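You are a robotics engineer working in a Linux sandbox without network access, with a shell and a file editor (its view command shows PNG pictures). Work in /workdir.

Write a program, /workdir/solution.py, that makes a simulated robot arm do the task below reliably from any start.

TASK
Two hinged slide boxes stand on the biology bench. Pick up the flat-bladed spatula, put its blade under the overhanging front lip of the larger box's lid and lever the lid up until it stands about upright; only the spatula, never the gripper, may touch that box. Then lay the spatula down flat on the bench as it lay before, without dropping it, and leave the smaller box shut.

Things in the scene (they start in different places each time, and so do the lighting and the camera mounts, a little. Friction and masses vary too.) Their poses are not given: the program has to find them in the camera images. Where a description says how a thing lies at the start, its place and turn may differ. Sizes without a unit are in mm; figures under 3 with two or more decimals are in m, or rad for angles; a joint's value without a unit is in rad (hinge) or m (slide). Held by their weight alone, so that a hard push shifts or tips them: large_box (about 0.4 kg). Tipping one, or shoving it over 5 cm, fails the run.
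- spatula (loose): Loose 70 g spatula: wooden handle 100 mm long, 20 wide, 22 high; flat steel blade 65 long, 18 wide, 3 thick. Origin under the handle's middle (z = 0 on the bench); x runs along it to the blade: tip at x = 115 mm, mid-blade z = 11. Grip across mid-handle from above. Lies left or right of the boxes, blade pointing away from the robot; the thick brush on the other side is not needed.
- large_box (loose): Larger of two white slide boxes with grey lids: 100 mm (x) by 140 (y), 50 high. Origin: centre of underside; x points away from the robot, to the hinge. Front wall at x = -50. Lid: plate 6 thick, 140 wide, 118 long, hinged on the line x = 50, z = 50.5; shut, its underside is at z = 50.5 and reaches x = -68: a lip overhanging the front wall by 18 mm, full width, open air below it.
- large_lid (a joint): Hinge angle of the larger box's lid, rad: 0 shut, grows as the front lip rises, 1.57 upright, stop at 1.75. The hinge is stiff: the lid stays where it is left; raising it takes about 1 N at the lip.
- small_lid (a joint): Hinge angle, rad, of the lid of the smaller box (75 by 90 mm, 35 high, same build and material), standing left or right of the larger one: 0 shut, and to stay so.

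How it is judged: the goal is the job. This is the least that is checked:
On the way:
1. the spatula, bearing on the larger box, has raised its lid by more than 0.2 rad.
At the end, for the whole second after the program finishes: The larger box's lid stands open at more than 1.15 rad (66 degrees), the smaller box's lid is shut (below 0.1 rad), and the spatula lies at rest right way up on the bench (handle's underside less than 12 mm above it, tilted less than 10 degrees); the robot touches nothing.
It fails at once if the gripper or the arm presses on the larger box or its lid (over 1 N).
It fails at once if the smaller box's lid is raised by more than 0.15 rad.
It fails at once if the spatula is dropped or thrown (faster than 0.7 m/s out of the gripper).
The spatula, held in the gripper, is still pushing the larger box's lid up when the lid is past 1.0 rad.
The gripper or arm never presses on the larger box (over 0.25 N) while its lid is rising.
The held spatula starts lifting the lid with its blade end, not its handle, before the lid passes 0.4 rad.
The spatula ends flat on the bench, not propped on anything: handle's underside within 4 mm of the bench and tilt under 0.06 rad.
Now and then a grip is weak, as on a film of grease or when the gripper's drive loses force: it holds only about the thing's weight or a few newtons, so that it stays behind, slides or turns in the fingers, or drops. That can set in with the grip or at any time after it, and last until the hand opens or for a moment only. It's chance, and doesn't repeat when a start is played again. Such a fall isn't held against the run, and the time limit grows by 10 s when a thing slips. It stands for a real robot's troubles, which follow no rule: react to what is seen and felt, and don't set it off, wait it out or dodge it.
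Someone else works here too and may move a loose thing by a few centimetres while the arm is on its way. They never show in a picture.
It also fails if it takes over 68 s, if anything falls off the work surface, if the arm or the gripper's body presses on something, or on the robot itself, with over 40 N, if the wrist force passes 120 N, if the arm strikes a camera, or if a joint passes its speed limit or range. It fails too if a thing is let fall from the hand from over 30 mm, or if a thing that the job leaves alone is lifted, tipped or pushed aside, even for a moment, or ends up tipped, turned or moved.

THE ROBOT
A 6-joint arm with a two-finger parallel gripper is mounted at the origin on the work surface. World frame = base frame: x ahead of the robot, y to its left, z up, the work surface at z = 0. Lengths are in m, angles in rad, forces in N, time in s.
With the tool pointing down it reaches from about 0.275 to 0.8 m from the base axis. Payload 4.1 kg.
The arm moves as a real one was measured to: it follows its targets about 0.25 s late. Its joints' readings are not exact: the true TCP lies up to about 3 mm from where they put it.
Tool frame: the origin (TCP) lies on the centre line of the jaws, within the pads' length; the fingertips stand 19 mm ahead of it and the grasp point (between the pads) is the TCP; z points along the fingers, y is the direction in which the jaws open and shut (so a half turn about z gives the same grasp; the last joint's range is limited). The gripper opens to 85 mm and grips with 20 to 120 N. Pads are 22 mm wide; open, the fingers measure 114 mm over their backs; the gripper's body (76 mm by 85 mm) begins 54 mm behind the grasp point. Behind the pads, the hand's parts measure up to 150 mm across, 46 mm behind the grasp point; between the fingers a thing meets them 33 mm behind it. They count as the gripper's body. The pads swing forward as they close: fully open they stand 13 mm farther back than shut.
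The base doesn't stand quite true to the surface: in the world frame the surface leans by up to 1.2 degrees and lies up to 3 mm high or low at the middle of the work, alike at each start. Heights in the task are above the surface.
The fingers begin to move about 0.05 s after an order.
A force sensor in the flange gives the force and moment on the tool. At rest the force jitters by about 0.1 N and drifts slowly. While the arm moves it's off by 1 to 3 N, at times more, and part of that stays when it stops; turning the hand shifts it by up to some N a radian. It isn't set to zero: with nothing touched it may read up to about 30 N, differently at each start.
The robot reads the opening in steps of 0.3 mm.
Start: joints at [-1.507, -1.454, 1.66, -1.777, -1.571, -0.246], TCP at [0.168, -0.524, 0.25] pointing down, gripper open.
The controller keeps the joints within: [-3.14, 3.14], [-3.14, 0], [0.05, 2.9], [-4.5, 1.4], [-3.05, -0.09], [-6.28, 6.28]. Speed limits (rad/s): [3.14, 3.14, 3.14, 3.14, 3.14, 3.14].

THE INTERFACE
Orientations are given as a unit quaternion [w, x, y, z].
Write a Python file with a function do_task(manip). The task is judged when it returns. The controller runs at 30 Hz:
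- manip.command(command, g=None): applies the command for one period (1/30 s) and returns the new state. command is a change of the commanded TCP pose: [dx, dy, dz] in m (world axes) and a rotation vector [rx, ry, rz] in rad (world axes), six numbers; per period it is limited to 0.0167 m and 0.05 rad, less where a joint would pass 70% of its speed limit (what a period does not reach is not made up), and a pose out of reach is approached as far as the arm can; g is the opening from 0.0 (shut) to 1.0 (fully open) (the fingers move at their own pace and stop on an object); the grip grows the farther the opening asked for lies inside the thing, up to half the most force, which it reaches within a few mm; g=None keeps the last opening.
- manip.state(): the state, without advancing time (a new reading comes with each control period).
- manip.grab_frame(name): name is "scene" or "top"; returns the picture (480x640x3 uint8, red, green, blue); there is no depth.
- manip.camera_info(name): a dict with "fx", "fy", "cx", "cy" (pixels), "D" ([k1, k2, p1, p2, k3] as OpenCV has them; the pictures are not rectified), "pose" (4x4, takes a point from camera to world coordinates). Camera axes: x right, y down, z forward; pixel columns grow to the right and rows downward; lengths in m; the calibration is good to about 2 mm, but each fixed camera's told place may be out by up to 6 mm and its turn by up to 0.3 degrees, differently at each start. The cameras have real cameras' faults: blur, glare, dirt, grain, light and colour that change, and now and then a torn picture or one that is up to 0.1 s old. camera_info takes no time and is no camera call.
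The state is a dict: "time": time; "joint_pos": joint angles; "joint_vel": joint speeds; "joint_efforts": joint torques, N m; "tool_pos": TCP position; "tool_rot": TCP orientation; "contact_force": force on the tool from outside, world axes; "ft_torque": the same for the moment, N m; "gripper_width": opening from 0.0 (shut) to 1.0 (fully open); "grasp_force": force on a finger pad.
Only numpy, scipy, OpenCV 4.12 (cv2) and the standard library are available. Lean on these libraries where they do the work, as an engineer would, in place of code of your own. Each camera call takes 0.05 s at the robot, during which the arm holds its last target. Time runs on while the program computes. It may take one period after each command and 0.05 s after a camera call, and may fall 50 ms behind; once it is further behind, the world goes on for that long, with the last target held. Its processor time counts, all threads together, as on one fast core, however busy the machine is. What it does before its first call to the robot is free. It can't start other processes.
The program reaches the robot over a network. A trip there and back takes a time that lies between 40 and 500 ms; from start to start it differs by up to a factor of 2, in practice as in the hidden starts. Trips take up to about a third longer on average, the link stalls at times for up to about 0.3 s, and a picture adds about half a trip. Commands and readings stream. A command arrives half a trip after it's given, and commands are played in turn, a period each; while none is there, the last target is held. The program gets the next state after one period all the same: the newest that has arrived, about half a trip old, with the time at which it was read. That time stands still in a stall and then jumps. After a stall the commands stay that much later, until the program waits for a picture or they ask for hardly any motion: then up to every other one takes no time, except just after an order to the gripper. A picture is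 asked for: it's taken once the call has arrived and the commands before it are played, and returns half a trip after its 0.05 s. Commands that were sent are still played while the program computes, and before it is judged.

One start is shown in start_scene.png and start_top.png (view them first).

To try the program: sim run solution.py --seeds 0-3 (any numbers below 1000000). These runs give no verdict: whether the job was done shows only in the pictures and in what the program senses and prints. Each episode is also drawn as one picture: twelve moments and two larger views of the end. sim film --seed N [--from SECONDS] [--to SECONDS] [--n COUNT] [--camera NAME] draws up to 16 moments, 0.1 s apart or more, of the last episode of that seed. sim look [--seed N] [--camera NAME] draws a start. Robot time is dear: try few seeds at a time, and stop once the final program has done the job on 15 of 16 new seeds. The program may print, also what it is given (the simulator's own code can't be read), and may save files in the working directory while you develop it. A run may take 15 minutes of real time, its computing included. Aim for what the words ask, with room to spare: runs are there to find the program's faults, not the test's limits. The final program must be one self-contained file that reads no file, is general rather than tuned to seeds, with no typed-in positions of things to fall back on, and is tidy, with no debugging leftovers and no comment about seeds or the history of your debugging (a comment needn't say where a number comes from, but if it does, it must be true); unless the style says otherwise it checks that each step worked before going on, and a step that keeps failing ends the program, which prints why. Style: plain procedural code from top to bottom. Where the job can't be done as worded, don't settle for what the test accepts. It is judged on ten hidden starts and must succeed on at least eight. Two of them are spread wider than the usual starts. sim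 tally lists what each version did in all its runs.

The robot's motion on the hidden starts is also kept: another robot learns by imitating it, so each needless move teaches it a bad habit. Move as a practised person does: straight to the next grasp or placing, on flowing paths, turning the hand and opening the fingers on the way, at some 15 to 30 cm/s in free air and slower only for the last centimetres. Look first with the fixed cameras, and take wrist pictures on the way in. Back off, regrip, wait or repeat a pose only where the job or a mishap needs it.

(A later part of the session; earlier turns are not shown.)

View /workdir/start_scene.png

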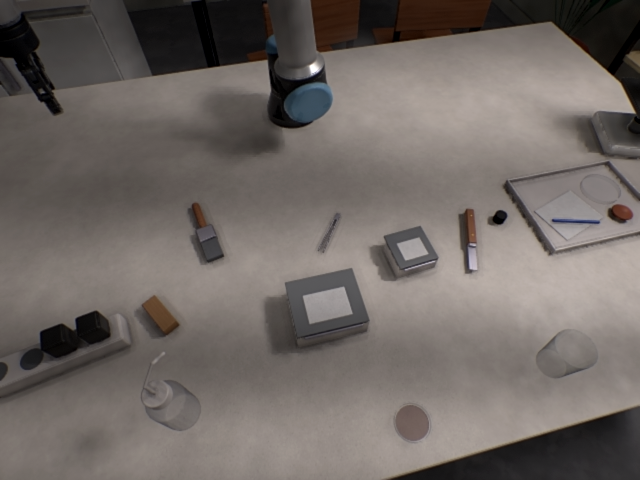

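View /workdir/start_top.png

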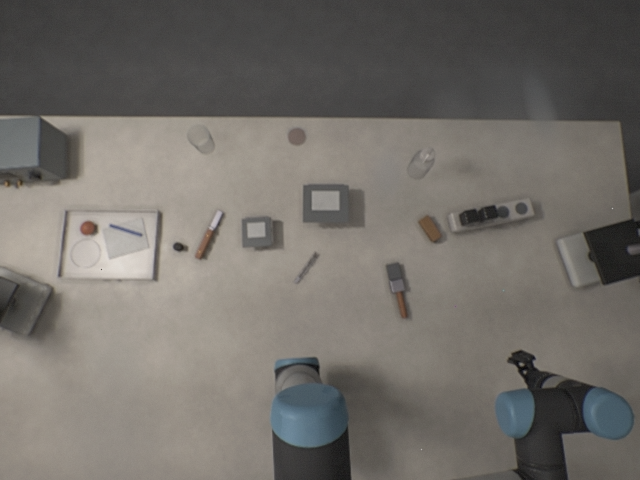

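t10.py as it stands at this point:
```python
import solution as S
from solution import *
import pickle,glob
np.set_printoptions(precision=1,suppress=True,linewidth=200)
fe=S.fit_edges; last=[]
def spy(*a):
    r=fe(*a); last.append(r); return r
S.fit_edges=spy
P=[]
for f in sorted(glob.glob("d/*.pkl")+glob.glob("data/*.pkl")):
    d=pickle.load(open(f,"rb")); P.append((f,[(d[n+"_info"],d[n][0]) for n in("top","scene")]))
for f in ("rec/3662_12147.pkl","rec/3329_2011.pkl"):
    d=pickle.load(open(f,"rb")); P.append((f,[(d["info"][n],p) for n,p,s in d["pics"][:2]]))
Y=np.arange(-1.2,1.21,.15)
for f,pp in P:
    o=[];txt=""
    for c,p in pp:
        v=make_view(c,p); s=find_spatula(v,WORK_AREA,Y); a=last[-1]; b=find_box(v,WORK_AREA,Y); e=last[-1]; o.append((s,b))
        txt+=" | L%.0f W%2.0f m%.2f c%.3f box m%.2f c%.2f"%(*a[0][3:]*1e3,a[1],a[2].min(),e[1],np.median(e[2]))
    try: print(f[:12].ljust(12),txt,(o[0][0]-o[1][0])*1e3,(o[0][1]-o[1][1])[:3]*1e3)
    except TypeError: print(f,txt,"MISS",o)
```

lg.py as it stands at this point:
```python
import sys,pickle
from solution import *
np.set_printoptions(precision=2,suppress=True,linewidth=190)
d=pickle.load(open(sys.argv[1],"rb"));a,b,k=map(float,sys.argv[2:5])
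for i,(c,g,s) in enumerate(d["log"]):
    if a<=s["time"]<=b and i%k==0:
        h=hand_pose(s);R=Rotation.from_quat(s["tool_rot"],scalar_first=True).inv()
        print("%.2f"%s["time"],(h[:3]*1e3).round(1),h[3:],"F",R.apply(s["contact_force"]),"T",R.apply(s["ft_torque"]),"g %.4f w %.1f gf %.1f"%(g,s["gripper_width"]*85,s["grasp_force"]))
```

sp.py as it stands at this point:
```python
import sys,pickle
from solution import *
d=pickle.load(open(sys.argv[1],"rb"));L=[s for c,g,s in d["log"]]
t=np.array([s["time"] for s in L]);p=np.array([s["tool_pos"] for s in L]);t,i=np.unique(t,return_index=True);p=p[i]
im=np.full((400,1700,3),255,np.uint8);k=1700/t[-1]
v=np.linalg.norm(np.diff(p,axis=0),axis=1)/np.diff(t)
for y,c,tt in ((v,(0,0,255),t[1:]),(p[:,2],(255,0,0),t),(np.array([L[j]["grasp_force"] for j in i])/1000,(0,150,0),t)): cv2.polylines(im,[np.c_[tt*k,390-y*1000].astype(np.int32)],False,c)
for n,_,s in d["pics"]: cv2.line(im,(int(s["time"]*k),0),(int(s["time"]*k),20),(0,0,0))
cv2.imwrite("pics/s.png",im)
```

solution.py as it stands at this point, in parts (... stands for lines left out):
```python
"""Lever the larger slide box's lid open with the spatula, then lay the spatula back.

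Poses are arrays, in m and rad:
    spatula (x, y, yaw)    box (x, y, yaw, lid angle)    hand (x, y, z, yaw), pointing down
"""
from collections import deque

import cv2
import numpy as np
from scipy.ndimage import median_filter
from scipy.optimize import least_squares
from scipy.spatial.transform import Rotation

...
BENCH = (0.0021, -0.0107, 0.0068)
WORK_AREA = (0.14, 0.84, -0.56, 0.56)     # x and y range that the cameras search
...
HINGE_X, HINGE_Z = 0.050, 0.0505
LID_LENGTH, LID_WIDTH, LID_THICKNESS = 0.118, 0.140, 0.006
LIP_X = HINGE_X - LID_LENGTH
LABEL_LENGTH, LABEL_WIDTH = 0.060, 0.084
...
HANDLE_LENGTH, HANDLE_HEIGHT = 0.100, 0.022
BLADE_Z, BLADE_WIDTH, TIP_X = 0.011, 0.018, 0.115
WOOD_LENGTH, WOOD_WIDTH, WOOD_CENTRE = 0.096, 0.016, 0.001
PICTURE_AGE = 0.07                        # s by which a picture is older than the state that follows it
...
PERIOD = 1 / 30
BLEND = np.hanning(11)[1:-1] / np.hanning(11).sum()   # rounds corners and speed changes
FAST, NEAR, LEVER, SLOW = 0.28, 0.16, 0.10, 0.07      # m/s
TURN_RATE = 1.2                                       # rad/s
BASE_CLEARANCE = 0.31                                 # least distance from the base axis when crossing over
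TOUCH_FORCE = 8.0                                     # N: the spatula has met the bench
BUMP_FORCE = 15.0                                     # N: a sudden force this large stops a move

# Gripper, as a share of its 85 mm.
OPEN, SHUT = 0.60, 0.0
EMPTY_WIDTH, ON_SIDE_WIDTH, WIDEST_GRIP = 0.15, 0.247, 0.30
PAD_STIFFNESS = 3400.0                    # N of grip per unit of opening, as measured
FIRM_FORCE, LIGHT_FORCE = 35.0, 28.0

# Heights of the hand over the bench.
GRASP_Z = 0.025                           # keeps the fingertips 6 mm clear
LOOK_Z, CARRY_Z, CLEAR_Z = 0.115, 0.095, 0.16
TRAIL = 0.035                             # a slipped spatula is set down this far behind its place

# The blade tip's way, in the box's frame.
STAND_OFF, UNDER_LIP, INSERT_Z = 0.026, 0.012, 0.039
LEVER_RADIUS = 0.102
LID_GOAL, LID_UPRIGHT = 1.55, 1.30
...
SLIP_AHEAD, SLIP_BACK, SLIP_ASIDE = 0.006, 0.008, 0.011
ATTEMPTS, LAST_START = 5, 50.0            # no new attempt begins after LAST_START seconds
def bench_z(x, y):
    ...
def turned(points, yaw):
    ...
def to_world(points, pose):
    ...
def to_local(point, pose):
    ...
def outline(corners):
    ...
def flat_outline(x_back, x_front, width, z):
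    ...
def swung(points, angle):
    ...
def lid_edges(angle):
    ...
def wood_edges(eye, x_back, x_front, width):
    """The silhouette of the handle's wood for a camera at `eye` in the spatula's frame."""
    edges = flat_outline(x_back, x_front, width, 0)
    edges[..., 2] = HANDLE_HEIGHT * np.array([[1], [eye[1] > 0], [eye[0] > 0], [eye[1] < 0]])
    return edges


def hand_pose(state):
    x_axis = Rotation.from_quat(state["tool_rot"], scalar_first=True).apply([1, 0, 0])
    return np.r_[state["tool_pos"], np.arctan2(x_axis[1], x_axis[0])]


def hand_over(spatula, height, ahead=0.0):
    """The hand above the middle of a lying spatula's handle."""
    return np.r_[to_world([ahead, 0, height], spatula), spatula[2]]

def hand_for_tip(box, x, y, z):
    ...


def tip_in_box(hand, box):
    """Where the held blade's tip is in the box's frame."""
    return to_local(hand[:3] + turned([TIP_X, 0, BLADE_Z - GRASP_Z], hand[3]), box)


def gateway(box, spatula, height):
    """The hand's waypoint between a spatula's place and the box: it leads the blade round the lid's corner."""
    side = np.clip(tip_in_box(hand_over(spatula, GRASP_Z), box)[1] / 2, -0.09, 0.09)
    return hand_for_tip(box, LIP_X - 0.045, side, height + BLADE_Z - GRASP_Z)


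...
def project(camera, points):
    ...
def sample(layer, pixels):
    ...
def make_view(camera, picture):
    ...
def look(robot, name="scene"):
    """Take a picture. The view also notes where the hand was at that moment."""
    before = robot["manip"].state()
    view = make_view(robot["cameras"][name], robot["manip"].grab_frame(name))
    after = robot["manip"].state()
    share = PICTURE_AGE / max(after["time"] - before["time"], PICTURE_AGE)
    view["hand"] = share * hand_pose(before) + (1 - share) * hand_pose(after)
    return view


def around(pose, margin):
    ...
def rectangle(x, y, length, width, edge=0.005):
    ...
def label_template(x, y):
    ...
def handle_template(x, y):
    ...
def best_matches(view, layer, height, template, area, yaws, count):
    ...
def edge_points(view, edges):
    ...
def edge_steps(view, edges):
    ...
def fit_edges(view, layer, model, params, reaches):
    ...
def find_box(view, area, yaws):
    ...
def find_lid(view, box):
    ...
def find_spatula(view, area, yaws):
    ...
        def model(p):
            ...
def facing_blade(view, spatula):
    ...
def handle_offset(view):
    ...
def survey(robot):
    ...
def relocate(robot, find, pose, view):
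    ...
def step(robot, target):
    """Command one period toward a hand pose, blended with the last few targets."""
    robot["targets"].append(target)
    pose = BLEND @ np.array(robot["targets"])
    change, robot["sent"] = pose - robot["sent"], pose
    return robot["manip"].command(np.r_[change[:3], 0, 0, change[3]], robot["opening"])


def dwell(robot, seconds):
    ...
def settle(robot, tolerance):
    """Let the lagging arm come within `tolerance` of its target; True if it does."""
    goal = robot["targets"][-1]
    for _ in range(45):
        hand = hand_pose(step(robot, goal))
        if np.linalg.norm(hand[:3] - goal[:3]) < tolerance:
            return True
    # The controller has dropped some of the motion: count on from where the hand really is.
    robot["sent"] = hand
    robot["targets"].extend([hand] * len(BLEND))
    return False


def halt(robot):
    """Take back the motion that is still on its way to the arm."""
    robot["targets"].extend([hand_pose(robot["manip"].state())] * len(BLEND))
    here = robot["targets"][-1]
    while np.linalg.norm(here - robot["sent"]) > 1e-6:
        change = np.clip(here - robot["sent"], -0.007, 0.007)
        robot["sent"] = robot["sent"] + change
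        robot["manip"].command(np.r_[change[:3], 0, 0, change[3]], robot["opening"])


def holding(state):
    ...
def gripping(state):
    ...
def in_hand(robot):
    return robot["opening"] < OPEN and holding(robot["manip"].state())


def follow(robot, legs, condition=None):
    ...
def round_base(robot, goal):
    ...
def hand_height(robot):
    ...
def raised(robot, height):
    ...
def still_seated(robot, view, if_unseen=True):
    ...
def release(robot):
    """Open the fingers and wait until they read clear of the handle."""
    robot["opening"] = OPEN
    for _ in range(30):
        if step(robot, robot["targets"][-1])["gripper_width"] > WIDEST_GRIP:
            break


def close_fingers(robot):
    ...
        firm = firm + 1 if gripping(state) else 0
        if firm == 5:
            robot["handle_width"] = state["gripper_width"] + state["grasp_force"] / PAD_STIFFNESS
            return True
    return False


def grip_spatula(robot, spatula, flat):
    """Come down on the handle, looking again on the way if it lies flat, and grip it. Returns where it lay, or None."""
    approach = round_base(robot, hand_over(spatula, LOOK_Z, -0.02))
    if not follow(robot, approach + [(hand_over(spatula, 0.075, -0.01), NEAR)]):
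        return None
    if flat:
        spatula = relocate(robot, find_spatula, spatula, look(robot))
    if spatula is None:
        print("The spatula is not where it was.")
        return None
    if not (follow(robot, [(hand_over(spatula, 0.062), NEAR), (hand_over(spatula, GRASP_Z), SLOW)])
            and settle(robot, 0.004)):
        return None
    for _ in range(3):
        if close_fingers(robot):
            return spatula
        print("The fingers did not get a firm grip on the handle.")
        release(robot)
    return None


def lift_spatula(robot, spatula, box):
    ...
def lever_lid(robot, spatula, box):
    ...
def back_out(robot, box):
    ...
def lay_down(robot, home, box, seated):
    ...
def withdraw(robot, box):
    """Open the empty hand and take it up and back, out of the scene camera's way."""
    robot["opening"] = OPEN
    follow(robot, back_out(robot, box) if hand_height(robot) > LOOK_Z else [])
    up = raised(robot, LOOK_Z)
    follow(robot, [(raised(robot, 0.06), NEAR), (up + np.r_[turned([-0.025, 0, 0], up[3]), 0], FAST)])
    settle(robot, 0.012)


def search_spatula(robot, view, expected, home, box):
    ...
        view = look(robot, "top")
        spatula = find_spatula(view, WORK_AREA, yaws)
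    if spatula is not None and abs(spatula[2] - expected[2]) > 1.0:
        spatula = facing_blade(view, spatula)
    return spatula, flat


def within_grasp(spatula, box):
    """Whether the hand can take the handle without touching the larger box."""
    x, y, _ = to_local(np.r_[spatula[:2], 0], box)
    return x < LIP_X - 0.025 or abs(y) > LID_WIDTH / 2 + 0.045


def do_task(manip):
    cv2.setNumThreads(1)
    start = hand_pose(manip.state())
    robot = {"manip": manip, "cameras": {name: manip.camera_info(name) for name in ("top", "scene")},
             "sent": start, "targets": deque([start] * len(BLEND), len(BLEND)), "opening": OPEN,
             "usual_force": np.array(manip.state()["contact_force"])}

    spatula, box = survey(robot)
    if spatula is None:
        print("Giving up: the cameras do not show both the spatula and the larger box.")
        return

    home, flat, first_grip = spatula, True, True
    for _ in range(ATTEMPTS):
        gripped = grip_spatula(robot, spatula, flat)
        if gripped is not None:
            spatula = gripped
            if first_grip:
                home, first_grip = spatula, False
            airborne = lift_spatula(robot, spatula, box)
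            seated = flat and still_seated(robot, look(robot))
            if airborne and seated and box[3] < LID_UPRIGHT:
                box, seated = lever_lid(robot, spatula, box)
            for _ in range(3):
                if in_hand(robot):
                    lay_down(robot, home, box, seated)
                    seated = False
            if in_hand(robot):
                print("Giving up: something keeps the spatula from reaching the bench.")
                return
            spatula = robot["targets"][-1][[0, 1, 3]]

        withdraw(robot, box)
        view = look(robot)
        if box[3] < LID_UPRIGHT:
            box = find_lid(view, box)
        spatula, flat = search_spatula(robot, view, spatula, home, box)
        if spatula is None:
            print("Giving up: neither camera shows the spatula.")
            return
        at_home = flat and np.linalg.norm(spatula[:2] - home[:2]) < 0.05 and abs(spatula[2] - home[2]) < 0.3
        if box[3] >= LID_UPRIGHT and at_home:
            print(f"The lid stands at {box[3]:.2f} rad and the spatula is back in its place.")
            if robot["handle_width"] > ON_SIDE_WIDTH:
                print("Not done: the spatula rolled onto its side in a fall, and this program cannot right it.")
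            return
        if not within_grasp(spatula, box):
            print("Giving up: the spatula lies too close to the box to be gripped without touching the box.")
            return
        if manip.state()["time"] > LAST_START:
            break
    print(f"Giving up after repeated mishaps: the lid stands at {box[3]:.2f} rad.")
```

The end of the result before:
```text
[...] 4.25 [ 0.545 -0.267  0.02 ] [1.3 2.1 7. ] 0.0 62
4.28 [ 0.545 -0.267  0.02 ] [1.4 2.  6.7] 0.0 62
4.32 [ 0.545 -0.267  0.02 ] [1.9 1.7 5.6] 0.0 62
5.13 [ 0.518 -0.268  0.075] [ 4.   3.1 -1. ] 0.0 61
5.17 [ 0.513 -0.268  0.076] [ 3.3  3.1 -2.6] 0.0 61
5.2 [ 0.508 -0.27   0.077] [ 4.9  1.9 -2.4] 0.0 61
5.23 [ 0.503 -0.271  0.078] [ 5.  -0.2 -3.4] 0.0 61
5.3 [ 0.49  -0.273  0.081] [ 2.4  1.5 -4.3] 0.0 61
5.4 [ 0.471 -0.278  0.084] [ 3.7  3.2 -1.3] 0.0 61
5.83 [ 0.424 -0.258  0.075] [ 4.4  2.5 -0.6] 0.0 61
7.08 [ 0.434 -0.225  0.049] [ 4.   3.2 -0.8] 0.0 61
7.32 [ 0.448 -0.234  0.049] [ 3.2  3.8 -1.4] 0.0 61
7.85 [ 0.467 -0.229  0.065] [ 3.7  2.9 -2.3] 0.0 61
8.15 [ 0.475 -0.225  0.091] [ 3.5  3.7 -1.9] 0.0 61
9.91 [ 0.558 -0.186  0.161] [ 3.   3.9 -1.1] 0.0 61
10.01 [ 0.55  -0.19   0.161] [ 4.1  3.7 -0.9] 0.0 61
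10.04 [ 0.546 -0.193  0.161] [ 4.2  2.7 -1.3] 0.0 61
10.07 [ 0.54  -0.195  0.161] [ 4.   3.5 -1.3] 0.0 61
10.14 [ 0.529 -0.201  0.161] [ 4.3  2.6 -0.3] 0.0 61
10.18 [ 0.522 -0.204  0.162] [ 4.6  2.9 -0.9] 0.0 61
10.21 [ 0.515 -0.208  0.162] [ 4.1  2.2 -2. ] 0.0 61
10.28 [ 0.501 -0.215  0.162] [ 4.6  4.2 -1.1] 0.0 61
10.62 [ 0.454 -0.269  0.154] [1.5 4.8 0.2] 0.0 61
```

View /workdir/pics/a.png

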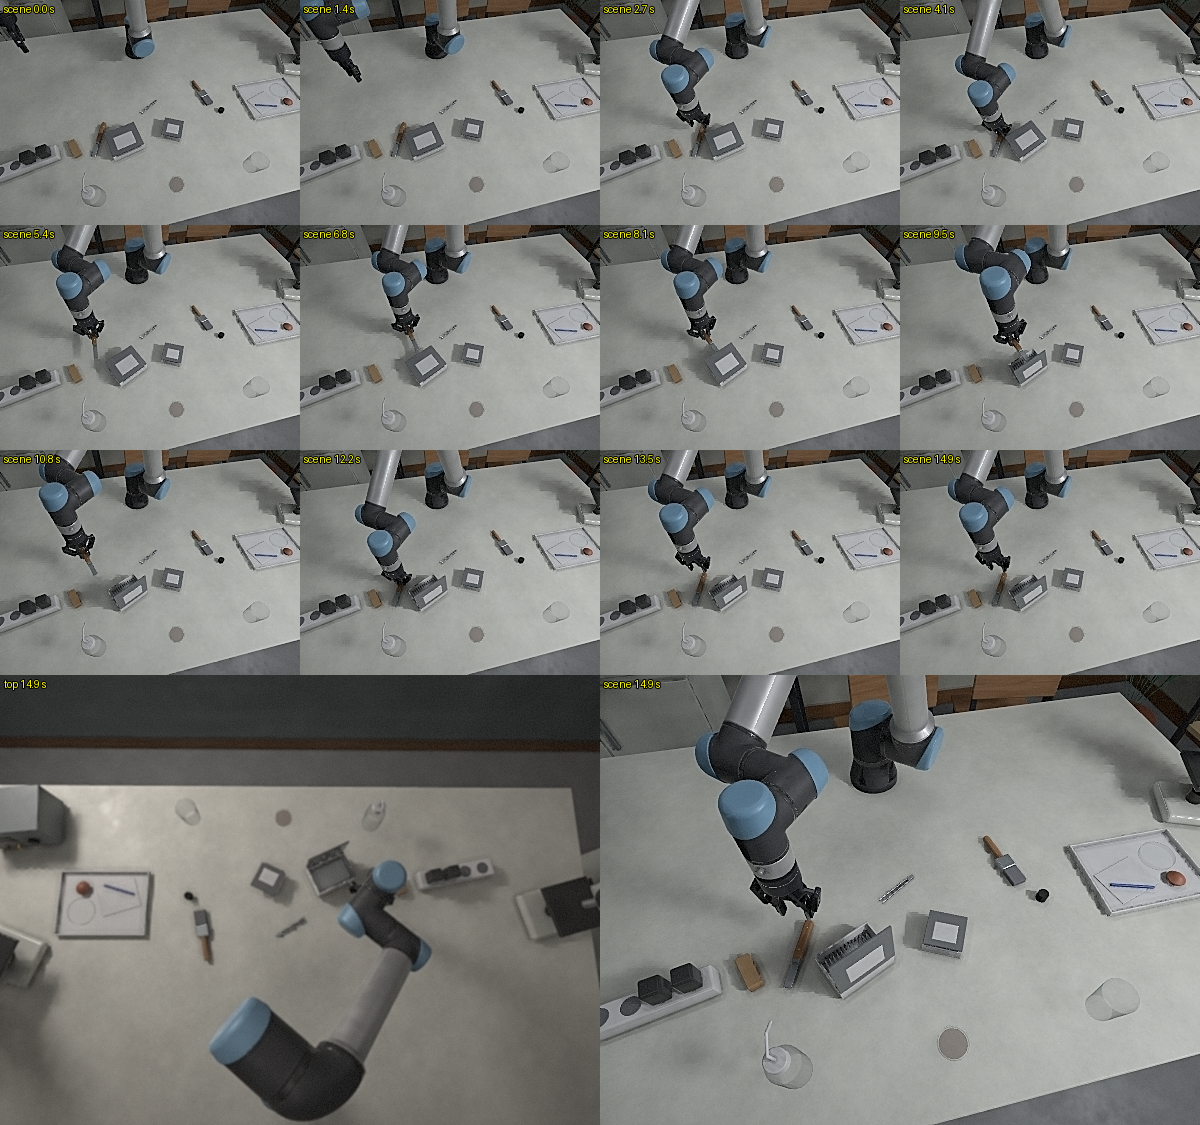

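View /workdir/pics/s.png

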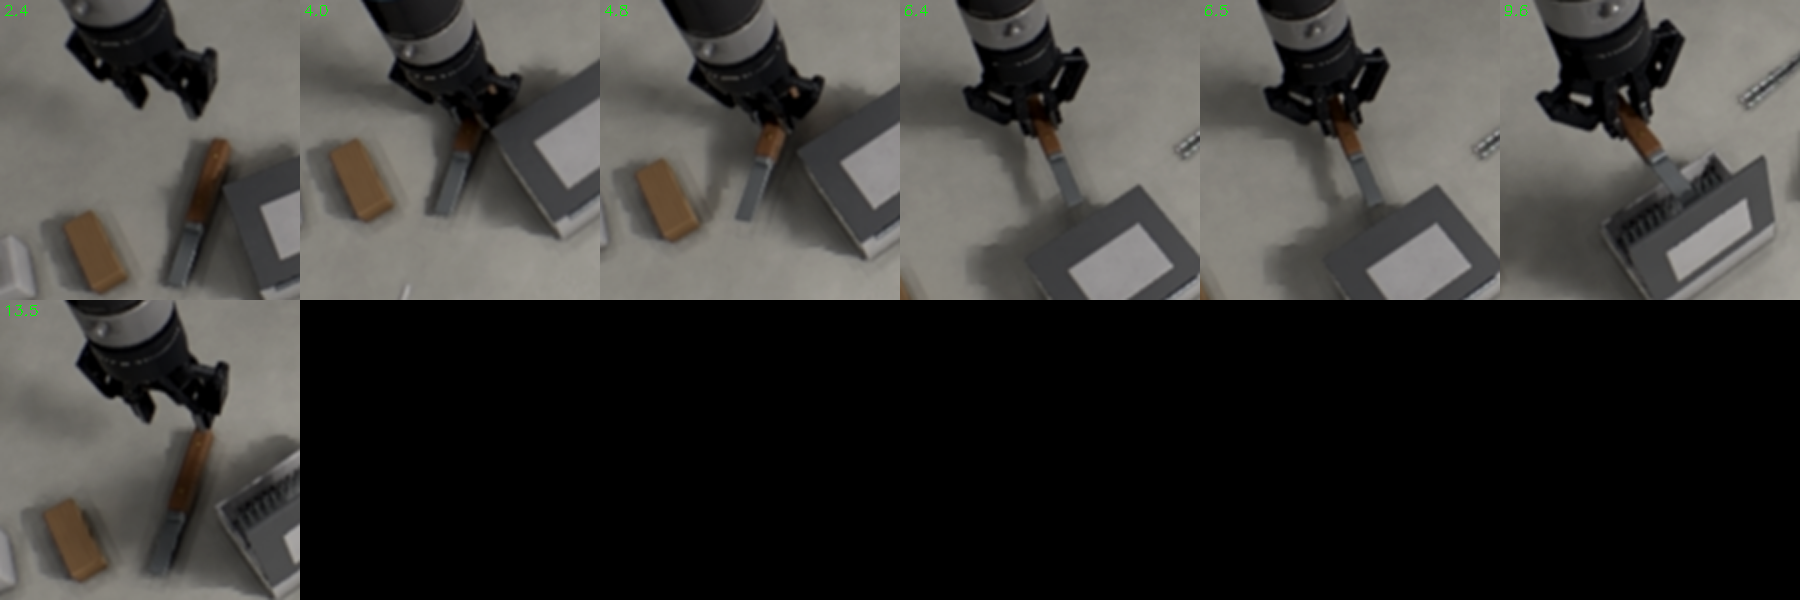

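```bash
cd /workdir; python3 - <<'E'
s=open("solution.py").read()
def rep(a,b):
    global s
    assert s.count(a)==1,a
    s=s.replace(a,b)
rep('''hand (x, y, z, yaw), pointing down
''','''hand (x, y, z, yaw), pointing down
A hand pose is the TCP's pose for a grip across mid-handle. Where the box leaves no room for that grip,
the TCP is kept robot["setback"] behind it.
''')
rep('''OPEN, SHUT = 0.60, 0.0
''','''STROKE = 0.085
OPEN, NARROW, SHUT = 0.53, 0.45, 0.0
''')
rep('''# Heights of the hand''','''# The fingers' links at the height of the shut lid: half their thickness, and their reach beyond the pads.
LINK_HALF_THICKNESS, LINK_REACH = 0.016, 0.031
BOX_MARGIN = 0.012

# Heights of the hand''')
rep('''def hand_pose(state):
    x_axis = Rotation.from_quat(state["tool_rot"], scalar_first=True).apply([1, 0, 0])
    return np.r_[state["tool_pos"], np.arctan2(x_axis[1], x_axis[0])]
''','''def advanced(hand, distance):
    return hand + np.r_[turned([distance, 0, 0], hand[3]), 0]


def hand_pose(state, setback):
    x_axis = Rotation.from_quat(state["tool_rot"], scalar_first=True).apply([1, 0, 0])
    return advanced(np.r_[state["tool_pos"], np.arctan2(x_axis[1], x_axis[0])], setback)
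''')
rep('''def gateway(''','''def box_clearance(spatula, box, setback, opening):
    """The least distance between the shut lid and the open fingers' links when they straddle the handle."""
    grid = np.mgrid[-1:1:9j, -1:1:41j, 0:1].reshape(3, -1).T
    links = grid * (LINK_HALF_THICKNESS, opening * STROKE / 2 + LINK_REACH, 0) - (setback, 0, 0)
    x, y, _ = turned(to_world(links, spatula) - (box[0], box[1], 0), -box[2]).T
    gaps = np.stack([abs(x - HINGE_X + LID_LENGTH / 2) - LID_LENGTH / 2, abs(y) - LID_WIDTH / 2])
    return (np.linalg.norm(np.maximum(gaps, 0), axis=0) + np.minimum(gaps.max(0), 0)).min()


def gateway(''')
rep('share * hand_pose(before) + (1 - share) * hand_pose(after)','share * hand_pose(before, robot["setback"]) + (1 - share) * hand_pose(after, robot["setback"])')
rep('''    pose = BLEND @ np.array(robot["targets"])
''','''    pose = advanced(BLEND @ np.array(robot["targets"]), -robot["setback"])
''')
rep("hand = hand_pose(step(robot, goal))",'hand = hand_pose(step(robot, goal), robot["setback"])')
rep('''    robot["sent"] = hand
''','''    robot["sent"] = advanced(hand, -robot["setback"])
''')
rep('''    robot["targets"].extend([hand_pose(robot["manip"].state())] * len(BLEND))
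    here = robot["targets"][-1]
''','''    here = hand_pose(robot["manip"].state(), 0)
    robot["targets"].extend([advanced(here, robot["setback"])] * len(BLEND))
''')
rep('robot["opening"] < OPEN and','robot["opening"] < WIDEST_GRIP and')
rep('''clear of the handle."""
    robot["opening"] = OPEN''','''clear of the handle."""
    robot["opening"] = robot["open"]''')
rep('''way."""
    robot["opening"] = OPEN''','''way."""
    robot["opening"] = robot["open"]''')
rep('''(up + np.r_[turned([-0.025, 0, 0], up[3]), 0], FAST)''','''(advanced(up, -0.025), FAST)''')
a=s.index("def grip_spatula");b=s.index("    if not (follow(robot, [(hand_over(spatula, 0.062)")
s=s[:a]+'''def choose_grip(robot, spatula, box):
    """Take the grip nearest mid-handle that keeps the fingers clear of the larger box. False if none does."""
    grips = [(setback, opening) for opening in (OPEN, NARROW) for setback in (0, 0.012, 0.024, 0.035)]
    room = [min(box_clearance(spatula, box, *grip), BOX_MARGIN) for grip in grips]
    setback, opening = grips[np.argmax(room)]
    robot["targets"].extend([advanced(target, setback - robot["setback"]) for target in robot["targets"]])
    robot.update(setback=setback, open=opening, opening=opening)
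    return max(room) > 0


def grip_spatula(robot, spatula, box, flat):
    """Come down on the handle, looking again on the way if it lies flat, and grip it. Returns where it lay, or None."""
    approach = round_base(robot, hand_over(spatula, LOOK_Z, -0.02))
    if not follow(robot, approach + [(hand_over(spatula, 0.075, -0.01), NEAR)]):
        return None
    if flat:
        spatula = relocate(robot, find_spatula, spatula, look(robot))
    if spatula is None or not choose_grip(robot, spatula, box):
        print("The spatula is not where it was.")
        return None
'''+s[b:]
a=s.index("def within_grasp");b=s.index("def do_task")
s=s[:a]+s[b:]
rep("start = hand_pose(manip.state())","start = hand_pose(manip.state(), 0)")
rep('''"opening": OPEN,
             "usual''','''"opening": OPEN,
             "setback": 0, "usual''')
rep('''        gripped = grip_spatula(robot, spatula, flat)
''','''        if not choose_grip(robot, spatula, box):
            print("Giving up: the spatula lies too close to the larger box to be gripped without touching the box.")
            return
        gripped = grip_spatula(robot, spatula, box, flat)
''')
rep('''        if not within_grasp(spatula, box):
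            print("Giving up: the spatula lies too close to the box to be gripped without touching the box.")
            return
''','')
open("solution.py","w").write(s)
E
sed -i 's/hand_pose(s)/hand_pose(s,0)/' show.py lg.py; awk 'length>120{print FNR}' solution.py
cat > t14.py <<'E'
exec(open("t10.py").read().split("for f,pp in P")[0])
d=pickle.load(open(glob.glob("rec/3367_*.pkl")[0],"rb")); P.append(("515",[(d["info"][n],p) for n,p,s in d["pics"][:2]]))
o=[]
for f,pp in P:
    v=make_view(*pp[1]);s=find_spatula(v,WORK_AREA,Y);b=find_box(v,WORK_AREA,Y)
    o.append((round(1e3*box_clearance(s,b,0,OPEN)),round(1e3*box_clearance(s,b,.035,OPEN)),round(1e3*box_clearance(s,b,.035,NARROW)),f))
print(sorted(o)[:8])
E
python3 t14.py; python3 mkdev.py; sim run dev.py --seeds 515,502,112 | tee o.txt; for f in $(grep -o "rec/[0-9_]*.pkl" o.txt); do echo $f; python3 - $f <<'E'
import sys,pickle
from solution import *
d=pickle.load(open(sys.argv[1],"rb"));v=make_view(d["info"]["scene"],d["pics"][1][1]);Y=np.arange(-1.2,1.21,.15)
b=find_box(v,WORK_AREA,Y);s=find_spatula(v,WORK_AREA,Y);print("clear",box_clearance(s,b,0,OPEN),b)
for n,p,s in d["pics"][2:]:
    r=find_box(make_view(d["info"]["scene"],p),around(b,.14),Y)
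    if r is not None: print((r-b).round(3)[:3],end=" ")
print()
F=d["log"][0][2]["contact_force"].copy()
for c,g,s in d["log"]:
    e=s["contact_force"]-F;F+=.02*e
    if np.linalg.norm(e)>6: print(round(s["time"],2),s["tool_pos"].round(3),e.round(1),g,round(s["grasp_force"]))
E
done
```

```text
[(-9, 20, 21, '515'), (11, 41, 42, 'data/1_13400.pkl'), (39, 39, 42, 'data/31_16629.pkl'), (85, 116, 118, 'data/30_16626.pkl'), (92, 120, 122, 'data/28_16620.pkl'), (126, 161, 161, 'data/8_14398.pkl'), (134, 146, 149, 'd/1.pkl'), (143, 151, 154, 'rec/3662_12147.pkl')]
seed 515: ran (14.18 s, 0.11 s of it while the program computed)
  peaks (forces smoothed over 0.04 s; joint_speed as a share of its limit): {'wrist_N': 8.98, 'joint_speed': 0.47}
  printed:
    The lid stands at 1.45 rad and the spatula is back in its place.
    rec/3367_17881.pkl 8 [[1.4, 1.7, 0.0], [3.1, 2.4, 0.0], [4.3, -0.3, 0.0], 'lid 1.45/0', [2.4, -1.1, 0.0]]
seed 502: ran (14.1 s, 0.1 s of it while the program computed)
  peaks (forces smoothed over 0.04 s; joint_speed as a share of its limit): {'wrist_N': 8.46, 'joint_speed': 0.21}; upsets: ['spatula was moved 20 mm at 1.6 s']
  printed:
    The lid stands at 1.50 rad and the spatula is back in its place.
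    rec/3617_17882.pkl 9 [[1.2, -1.5, 0.0], [2.3, -0.2, 0.0], [1.4, -0.1, 0.0], 'lid 1.50/0', [-0.7, -0.2, 0.0]]
seed 112: ran (15.89 s, 0.1 s of it while the program computed)
  peaks (forces smoothed over 0.04 s; joint_speed as a share of its limit): {'wrist_N': 9.39, 'joint_speed': 0.41}
  printed:
    The lid stands at 1.50 rad and the spatula is back in its place.
    rec/3314_17885.pkl 8 [[-0.6, 0.7, 0.0], [-0.4, 0.9, 0.0], [0.9, 2.8, 0.0], 'lid 1.50/0', [0.3, 2.8, 0.0]]
seed 112 drawn, picture: /workdir/pics/film_140_112.png
seed 502 drawn, picture: /workdir/pics/film_140_502.png
seed 515 drawn, picture: /workdir/pics/film_140_515.png
3 run
rec/3367_17881.pkl
clear -0.009370162632819617 [ 0.62519923 -0.16001704  0.22054968  0.        ]
[-0.     0.    -0.006] [ 0.     0.    -0.002] [ 0.     0.    -0.002] [-0.    -0.    -0.004] 
3.82 [ 0.512 -0.254  0.02 ] [-0.7  3.4 15.1] 0.0 50
3.98 [ 0.513 -0.254  0.02 ] [-1.1  1.7  7.3] 0.0 61
4.02 [ 0.513 -0.254  0.02 ] [-1.   1.7  7.3] 0.0 61
4.05 [ 0.513 -0.254  0.02 ] [-1.1  1.7  7.1] 0.0 61
4.08 [ 0.513 -0.254  0.02 ] [-1.   2.   7.2] 0.0 61
4.12 [ 0.513 -0.254  0.02 ] [-1.   1.6  7.3] 0.0 62
4.16 [ 0.513 -0.254  0.02 ] [-1.   1.6  7.1] 0.0 62
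4.18 [ 0.513 -0.254  0.02 ] [-1.2  1.7  7.1] 0.0 62
4.22 [ 0.513 -0.254  0.02 ] [-1.1  1.7  6.8] 0.0 62
4.25 [ 0.513 -0.254  0.02 ] [-0.9  1.6  6.9] 0.0 62
rec/3617_17882.pkl
clear 0.11834522639129887 [ 0.64062125 -0.1248949   0.33189711  0.        ]
[-0.    -0.    -0.001] [-0. -0. -0.] [ 0. -0. -0.] [ 0.    -0.    -0.001] [-0. -0. -0.] 
4.12 [ 0.476 -0.287  0.021] [-0.9  0.6  7.6] 0.0 62
4.15 [ 0.476 -0.287  0.021] [-0.9  0.5  7.5] 0.0 62
4.18 [ 0.476 -0.287  0.021] [-0.7  0.3  7.3] 0.0 62
4.22 [ 0.476 -0.287  0.021] [-1.   0.6  7.2] 0.0 62
4.25 [ 0.476 -0.287  0.021] [-0.8  0.5  7.2] 0.0 62
4.28 [ 0.476 -0.287  0.021] [-1.1  0.6  7. ] 0.0 62
4.32 [ 0.476 -0.287  0.021] [-0.8  0.5  7. ] 0.0 62
4.35 [ 0.476 -0.287  0.021] [-1.   0.8  7. ] 0.0 62
4.38 [ 0.476 -0.287  0.021] [-1.1  0.8  6.8] 0.0 62
4.42 [ 0.476 -0.287  0.021] [-0.9  0.4  6.3] 0.0 62
rec/3314_17885.pkl
clear 0.01919758450277892 [ 0.64447285  0.1141681  -0.3138319   0.        ]
[ 0. -0. -0.] [-0.     0.    -0.003] [ 0.     0.    -0.008] [ 0.    -0.    -0.004] [ 0.042 -0.008  0.004] 
5.17 [0.533 0.23  0.024] [-2.4 -1.2  8.1] 0.0 63
5.21 [0.533 0.23  0.024] [-2.3 -1.3  8.1] 0.0 63
5.24 [0.533 0.23  0.024] [-2.2 -1.2  8. ] 0.0 63
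5.27 [0.533 0.23  0.024] [-2.2 -1.1  7.8] 0.0 63
5.31 [0.533 0.23  0.024] [-2.1 -1.2  7.8] 0.0 63
5.34 [0.533 0.23  0.024] [-2.4 -1.1  7.7] 0.0 63
5.38 [0.533 0.23  0.024] [-2.4 -0.9  7.8] 0.0 63
5.41 [0.533 0.23  0.024] [-2.2 -0.9  7.6] 0.0 63
5.44 [0.533 0.23  0.024] [-2.1 -1.3  7.2] 0.0 63
```

```bash
cd /workdir; sim run solution.py --seeds 600-607 | grep -v -E "drawn|printed"; sim run solution.py --seeds 608-615 | grep -v -E "drawn|printed"; sim tally | tail -2
python3 - <<'E'
import cv2,glob,numpy as np
t=[]
for s in range(600,616):
    im=cv2.imread(glob.glob(f"pics/film_*_{s}.png")[0])[675:,600:][90:400,60:540].copy(); cv2.putText(im,str(s),(5,300),0,.7,(0,255,0),2); t.append(im)
cv2.imwrite("pics/s.png",np.vstack([np.hstack(t[i:i+4]) for i in range(0,16,4)]))
E
```

View /workdir/pics/s.png

```text
seed 600: ran (16.13 s, 0.05 s of it while the program computed)
  peaks (forces smoothed over 0.04 s; joint_speed as a share of its limit): {'wrist_N': 14.01, 'joint_speed': 0.3}
    The lid stands at 1.45 rad and the spatula is back in its place.
seed 601: ran (16.63 s, 0.06 s of it while the program computed)
  peaks (forces smoothed over 0.04 s; joint_speed as a share of its limit): {'wrist_N': 9.62, 'joint_speed': 0.29}
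    The lid stands at 1.48 rad and the spatula is back in its place.
seed 602: ran (15.51 s, 0.05 s of it while the program computed)
  peaks (forces smoothed over 0.04 s; joint_speed as a share of its limit): {'wrist_N': 7.23, 'joint_speed': 0.25}
    The lid stands at 1.50 rad and the spatula is back in its place.
seed 603: ran (15.25 s, 0.12 s of it while the program computed)
  peaks (forces smoothed over 0.04 s; joint_speed as a share of its limit): {'wrist_N': 7.18, 'joint_speed': 0.2}
    The lid stands at 1.45 rad and the spatula is back in its place.
seed 604: ran (15.54 s, 0.05 s of it while the program computed)
  peaks (forces smoothed over 0.04 s; joint_speed as a share of its limit): {'wrist_N': 7.8, 'joint_speed': 0.24}; upsets: ['spatula was moved 19 mm at 3.3 s']
    The lid stands at 1.48 rad and the spatula is back in its place.
seed 605: ran (12.92 s, 0.05 s of it while the program computed)
  peaks (forces smoothed over 0.04 s; joint_speed as a share of its limit): {'wrist_N': 15.67, 'joint_speed': 0.21}
    The lid stands at 1.45 rad and the spatula is back in its place.
seed 606: ran (17.64 s, 0.06 s of it while the program computed)
  peaks (forces smoothed over 0.04 s; joint_speed as a share of its limit): {'wrist_N': 13.0, 'joint_speed': 0.3}; upsets: ['spatula was moved 31 mm at 2.7 s']
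    The lid stands at 1.50 rad and the spatula is back in its place.
seed 607: ran (16.57 s, 0.06 s of it while the program computed)
  peaks (forces smoothed over 0.04 s; joint_speed as a share of its limit): {'wrist_N': 8.97, 'joint_speed': 0.31}; upsets: ['spatula was moved 21 mm at 3.1 s']
    The lid stands at 1.50 rad and the spatula is back in its place.
8 run
seed 608: ran (19.07 s, 0.05 s of it while the program computed)
  peaks (forces smoothed over 0.04 s; joint_speed as a share of its limit): {'wrist_N': 7.74, 'joint_speed': 0.4}; upsets: ['spatula was moved 16 mm at 3.2 s']
    The spatula is not seen to sit in the fingers as it was gripped.
    The lid stands at 1.50 rad and the spatula is back in its place.
seed 609: ran (16.42 s, 0.05 s of it while the program computed)
  peaks (forces smoothed over 0.04 s; joint_speed as a share of its limit): {'wrist_N': 10.6, 'joint_speed': 0.29}; upsets: ['spatula was moved 28 mm at 3.1 s']
    The spatula is not seen to sit in the fingers as it was gripped.
    The lid stands at 1.50 rad and the spatula is back in its place.
seed 610: ran (15.83 s, 0.05 s of it while the program computed)
  peaks (forces smoothed over 0.04 s; joint_speed as a share of its limit): {'wrist_N': 13.84, 'joint_speed': 0.32}
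    The lid stands at 1.48 rad and the spatula is back in its place.
seed 611: ran (15.26 s, 0.05 s of it while the program computed)
  peaks (forces smoothed over 0.04 s; joint_speed as a share of its limit): {'wrist_N': 9.76, 'joint_speed': 0.22}
    The lid stands at 1.50 rad and the spatula is back in its place.
seed 612: ran (14.8 s, 0.05 s of it while the program computed)
  peaks (forces smoothed over 0.04 s; joint_speed as a share of its limit): {'wrist_N': 9.46, 'joint_speed': 0.23}
    The lid stands at 1.48 rad and the spatula is back in its place.
seed 613: ran (17.68 s, 0.05 s of it while the program computed)
  peaks (forces smoothed over 0.04 s; joint_speed as a share of its limit): {'wrist_N': 9.67, 'joint_speed': 0.3}
    The lid stands at 1.50 rad and the spatula is back in its place.
seed 614: ran (14.26 s)
  peaks (forces smoothed over 0.04 s; joint_speed as a share of its limit): {'wrist_N': 9.45, 'joint_speed': 0.39}
    The lid stands at 1.48 rad and the spatula is back in its place.
seed 615: ran (17.07 s, 0.05 s of it while the program computed)
  peaks (forces smoothed over 0.04 s; joint_speed as a share of its limit): {'wrist_N': 7.32, 'joint_speed': 0.23}; upsets: ['spatula was moved 25 mm at 1.3 s']
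    The fingers did not get a firm grip on the handle.
    The lid stands at 1.45 rad and the spatula is back in its place.
8 run
version 20, dev.py: 3 runs, on seeds 112,502,515; peak wrist force 9 N, highest fall 0 mm, largest shift of a thing to be left alone 0 mm
version 21, solution.py as it stands: 16 runs, on seeds 600-615; peak wrist force 16 N, highest fall 0 mm, largest shift of a thing to be left alone 0 mm
```

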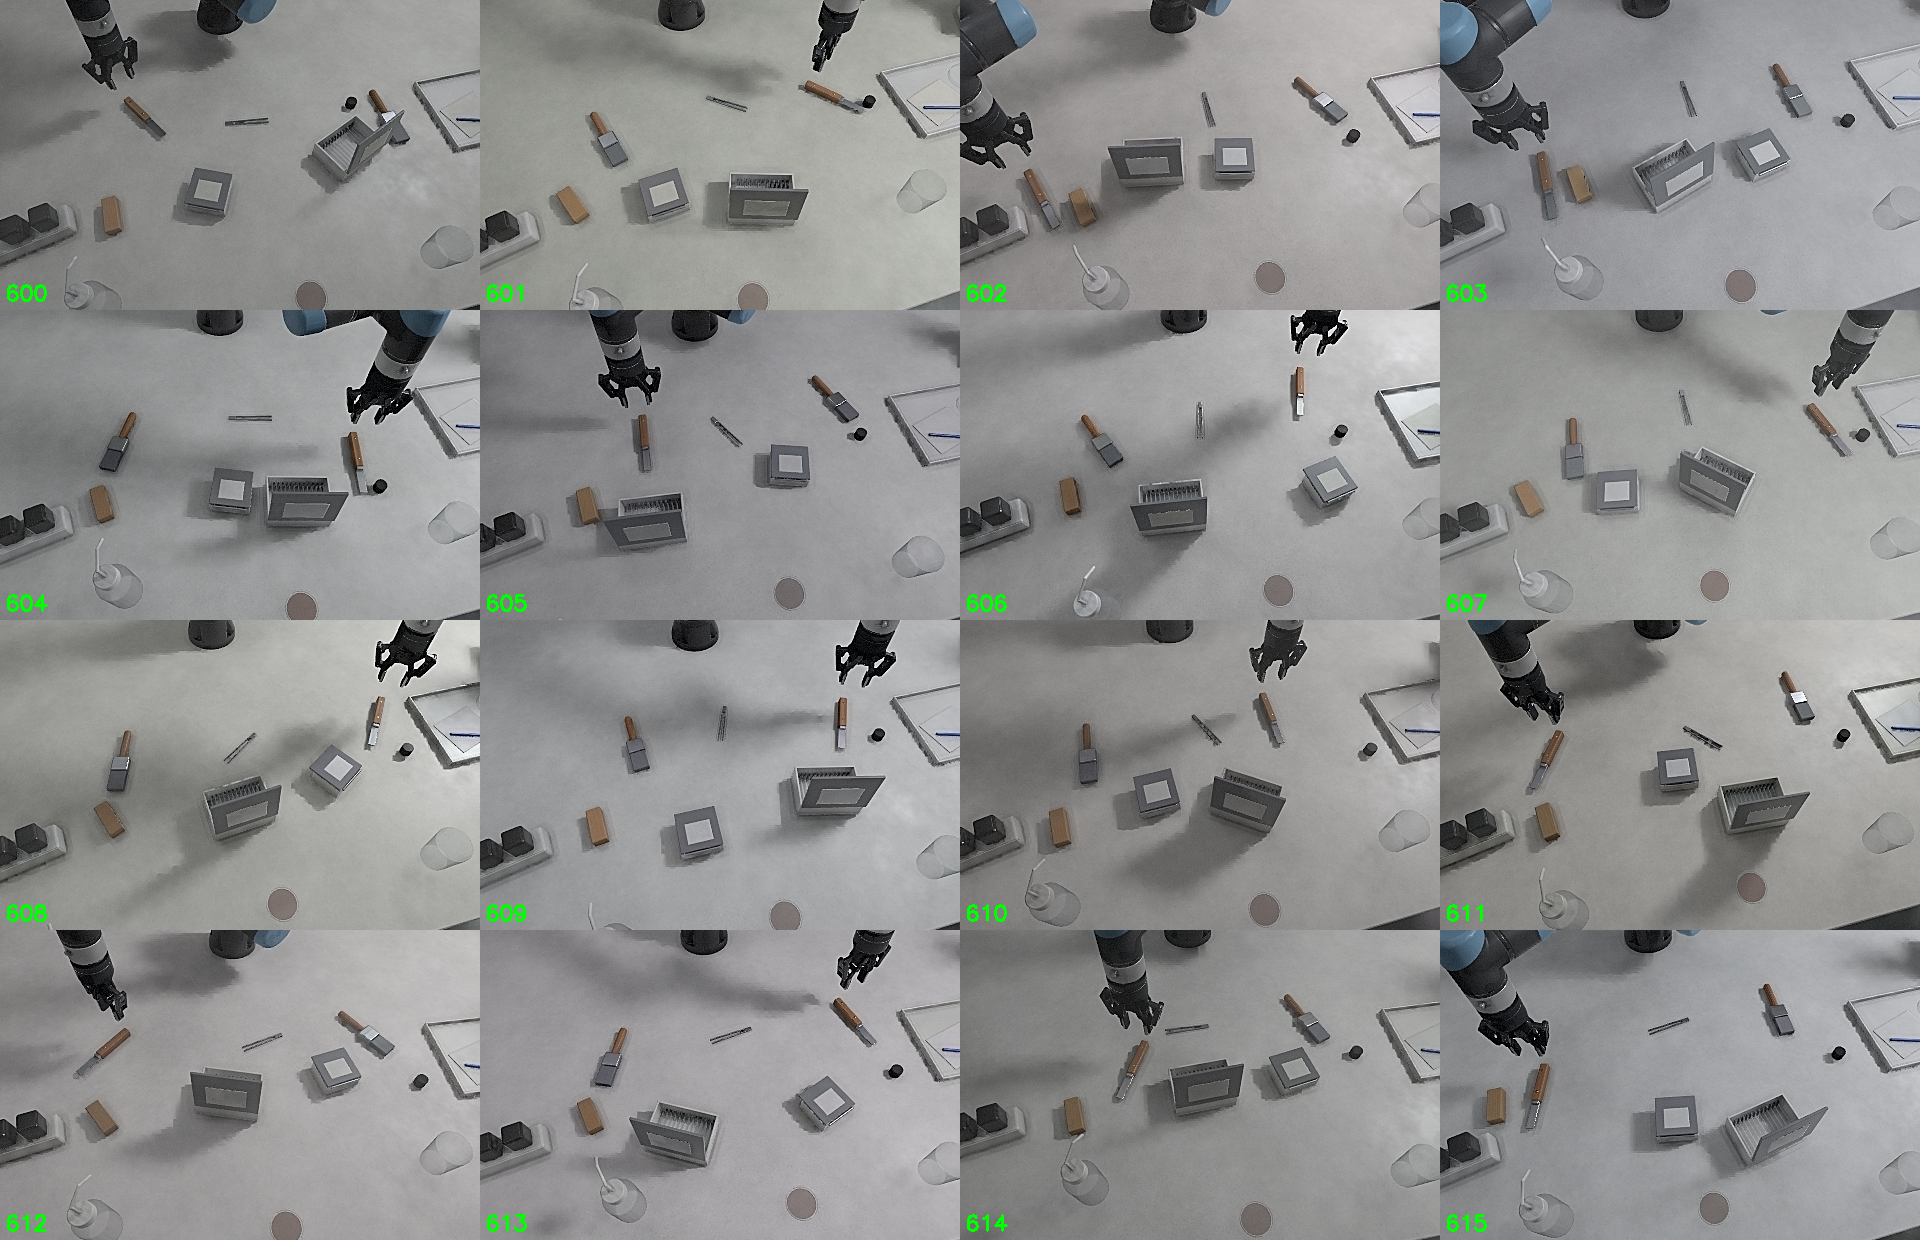

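```bash
cd /workdir; grep -n -i -E "seed|open\(|pickle|debug|^import|^from" solution.py; wc -l solution.py; python3 - <<'E'
import re
s=open("solution.py").read()
names=set(re.findall(r"^def (\w+)",s,re.M))|set(re.findall(r"\b[A-Z][A-Z_]{2,}\b",s))
print("used once:",[n for n in names if len(re.findall(r"\b"+n+r"\b",s))<2])
E
sim tally | tail -1
```

```text
8:from collections import deque
10:import cv2
11:import numpy as np
12:from scipy.ndimage import median_filter
13:from scipy.optimize import least_squares
14:from scipy.spatial.transform import Rotation
730 solution.py
used once: ['TM_CCOEFF_NORMED', 'WOOD_', 'INTER_AREA', 'INTER_LINEAR', 'BORDER_REPLICATE', 'do_task']
version 21, solution.py as it stands: 16 runs, on seeds 600-615; peak wrist force 16 N, highest fall 0 mm, largest shift of a thing to be left alone 0 mm
```

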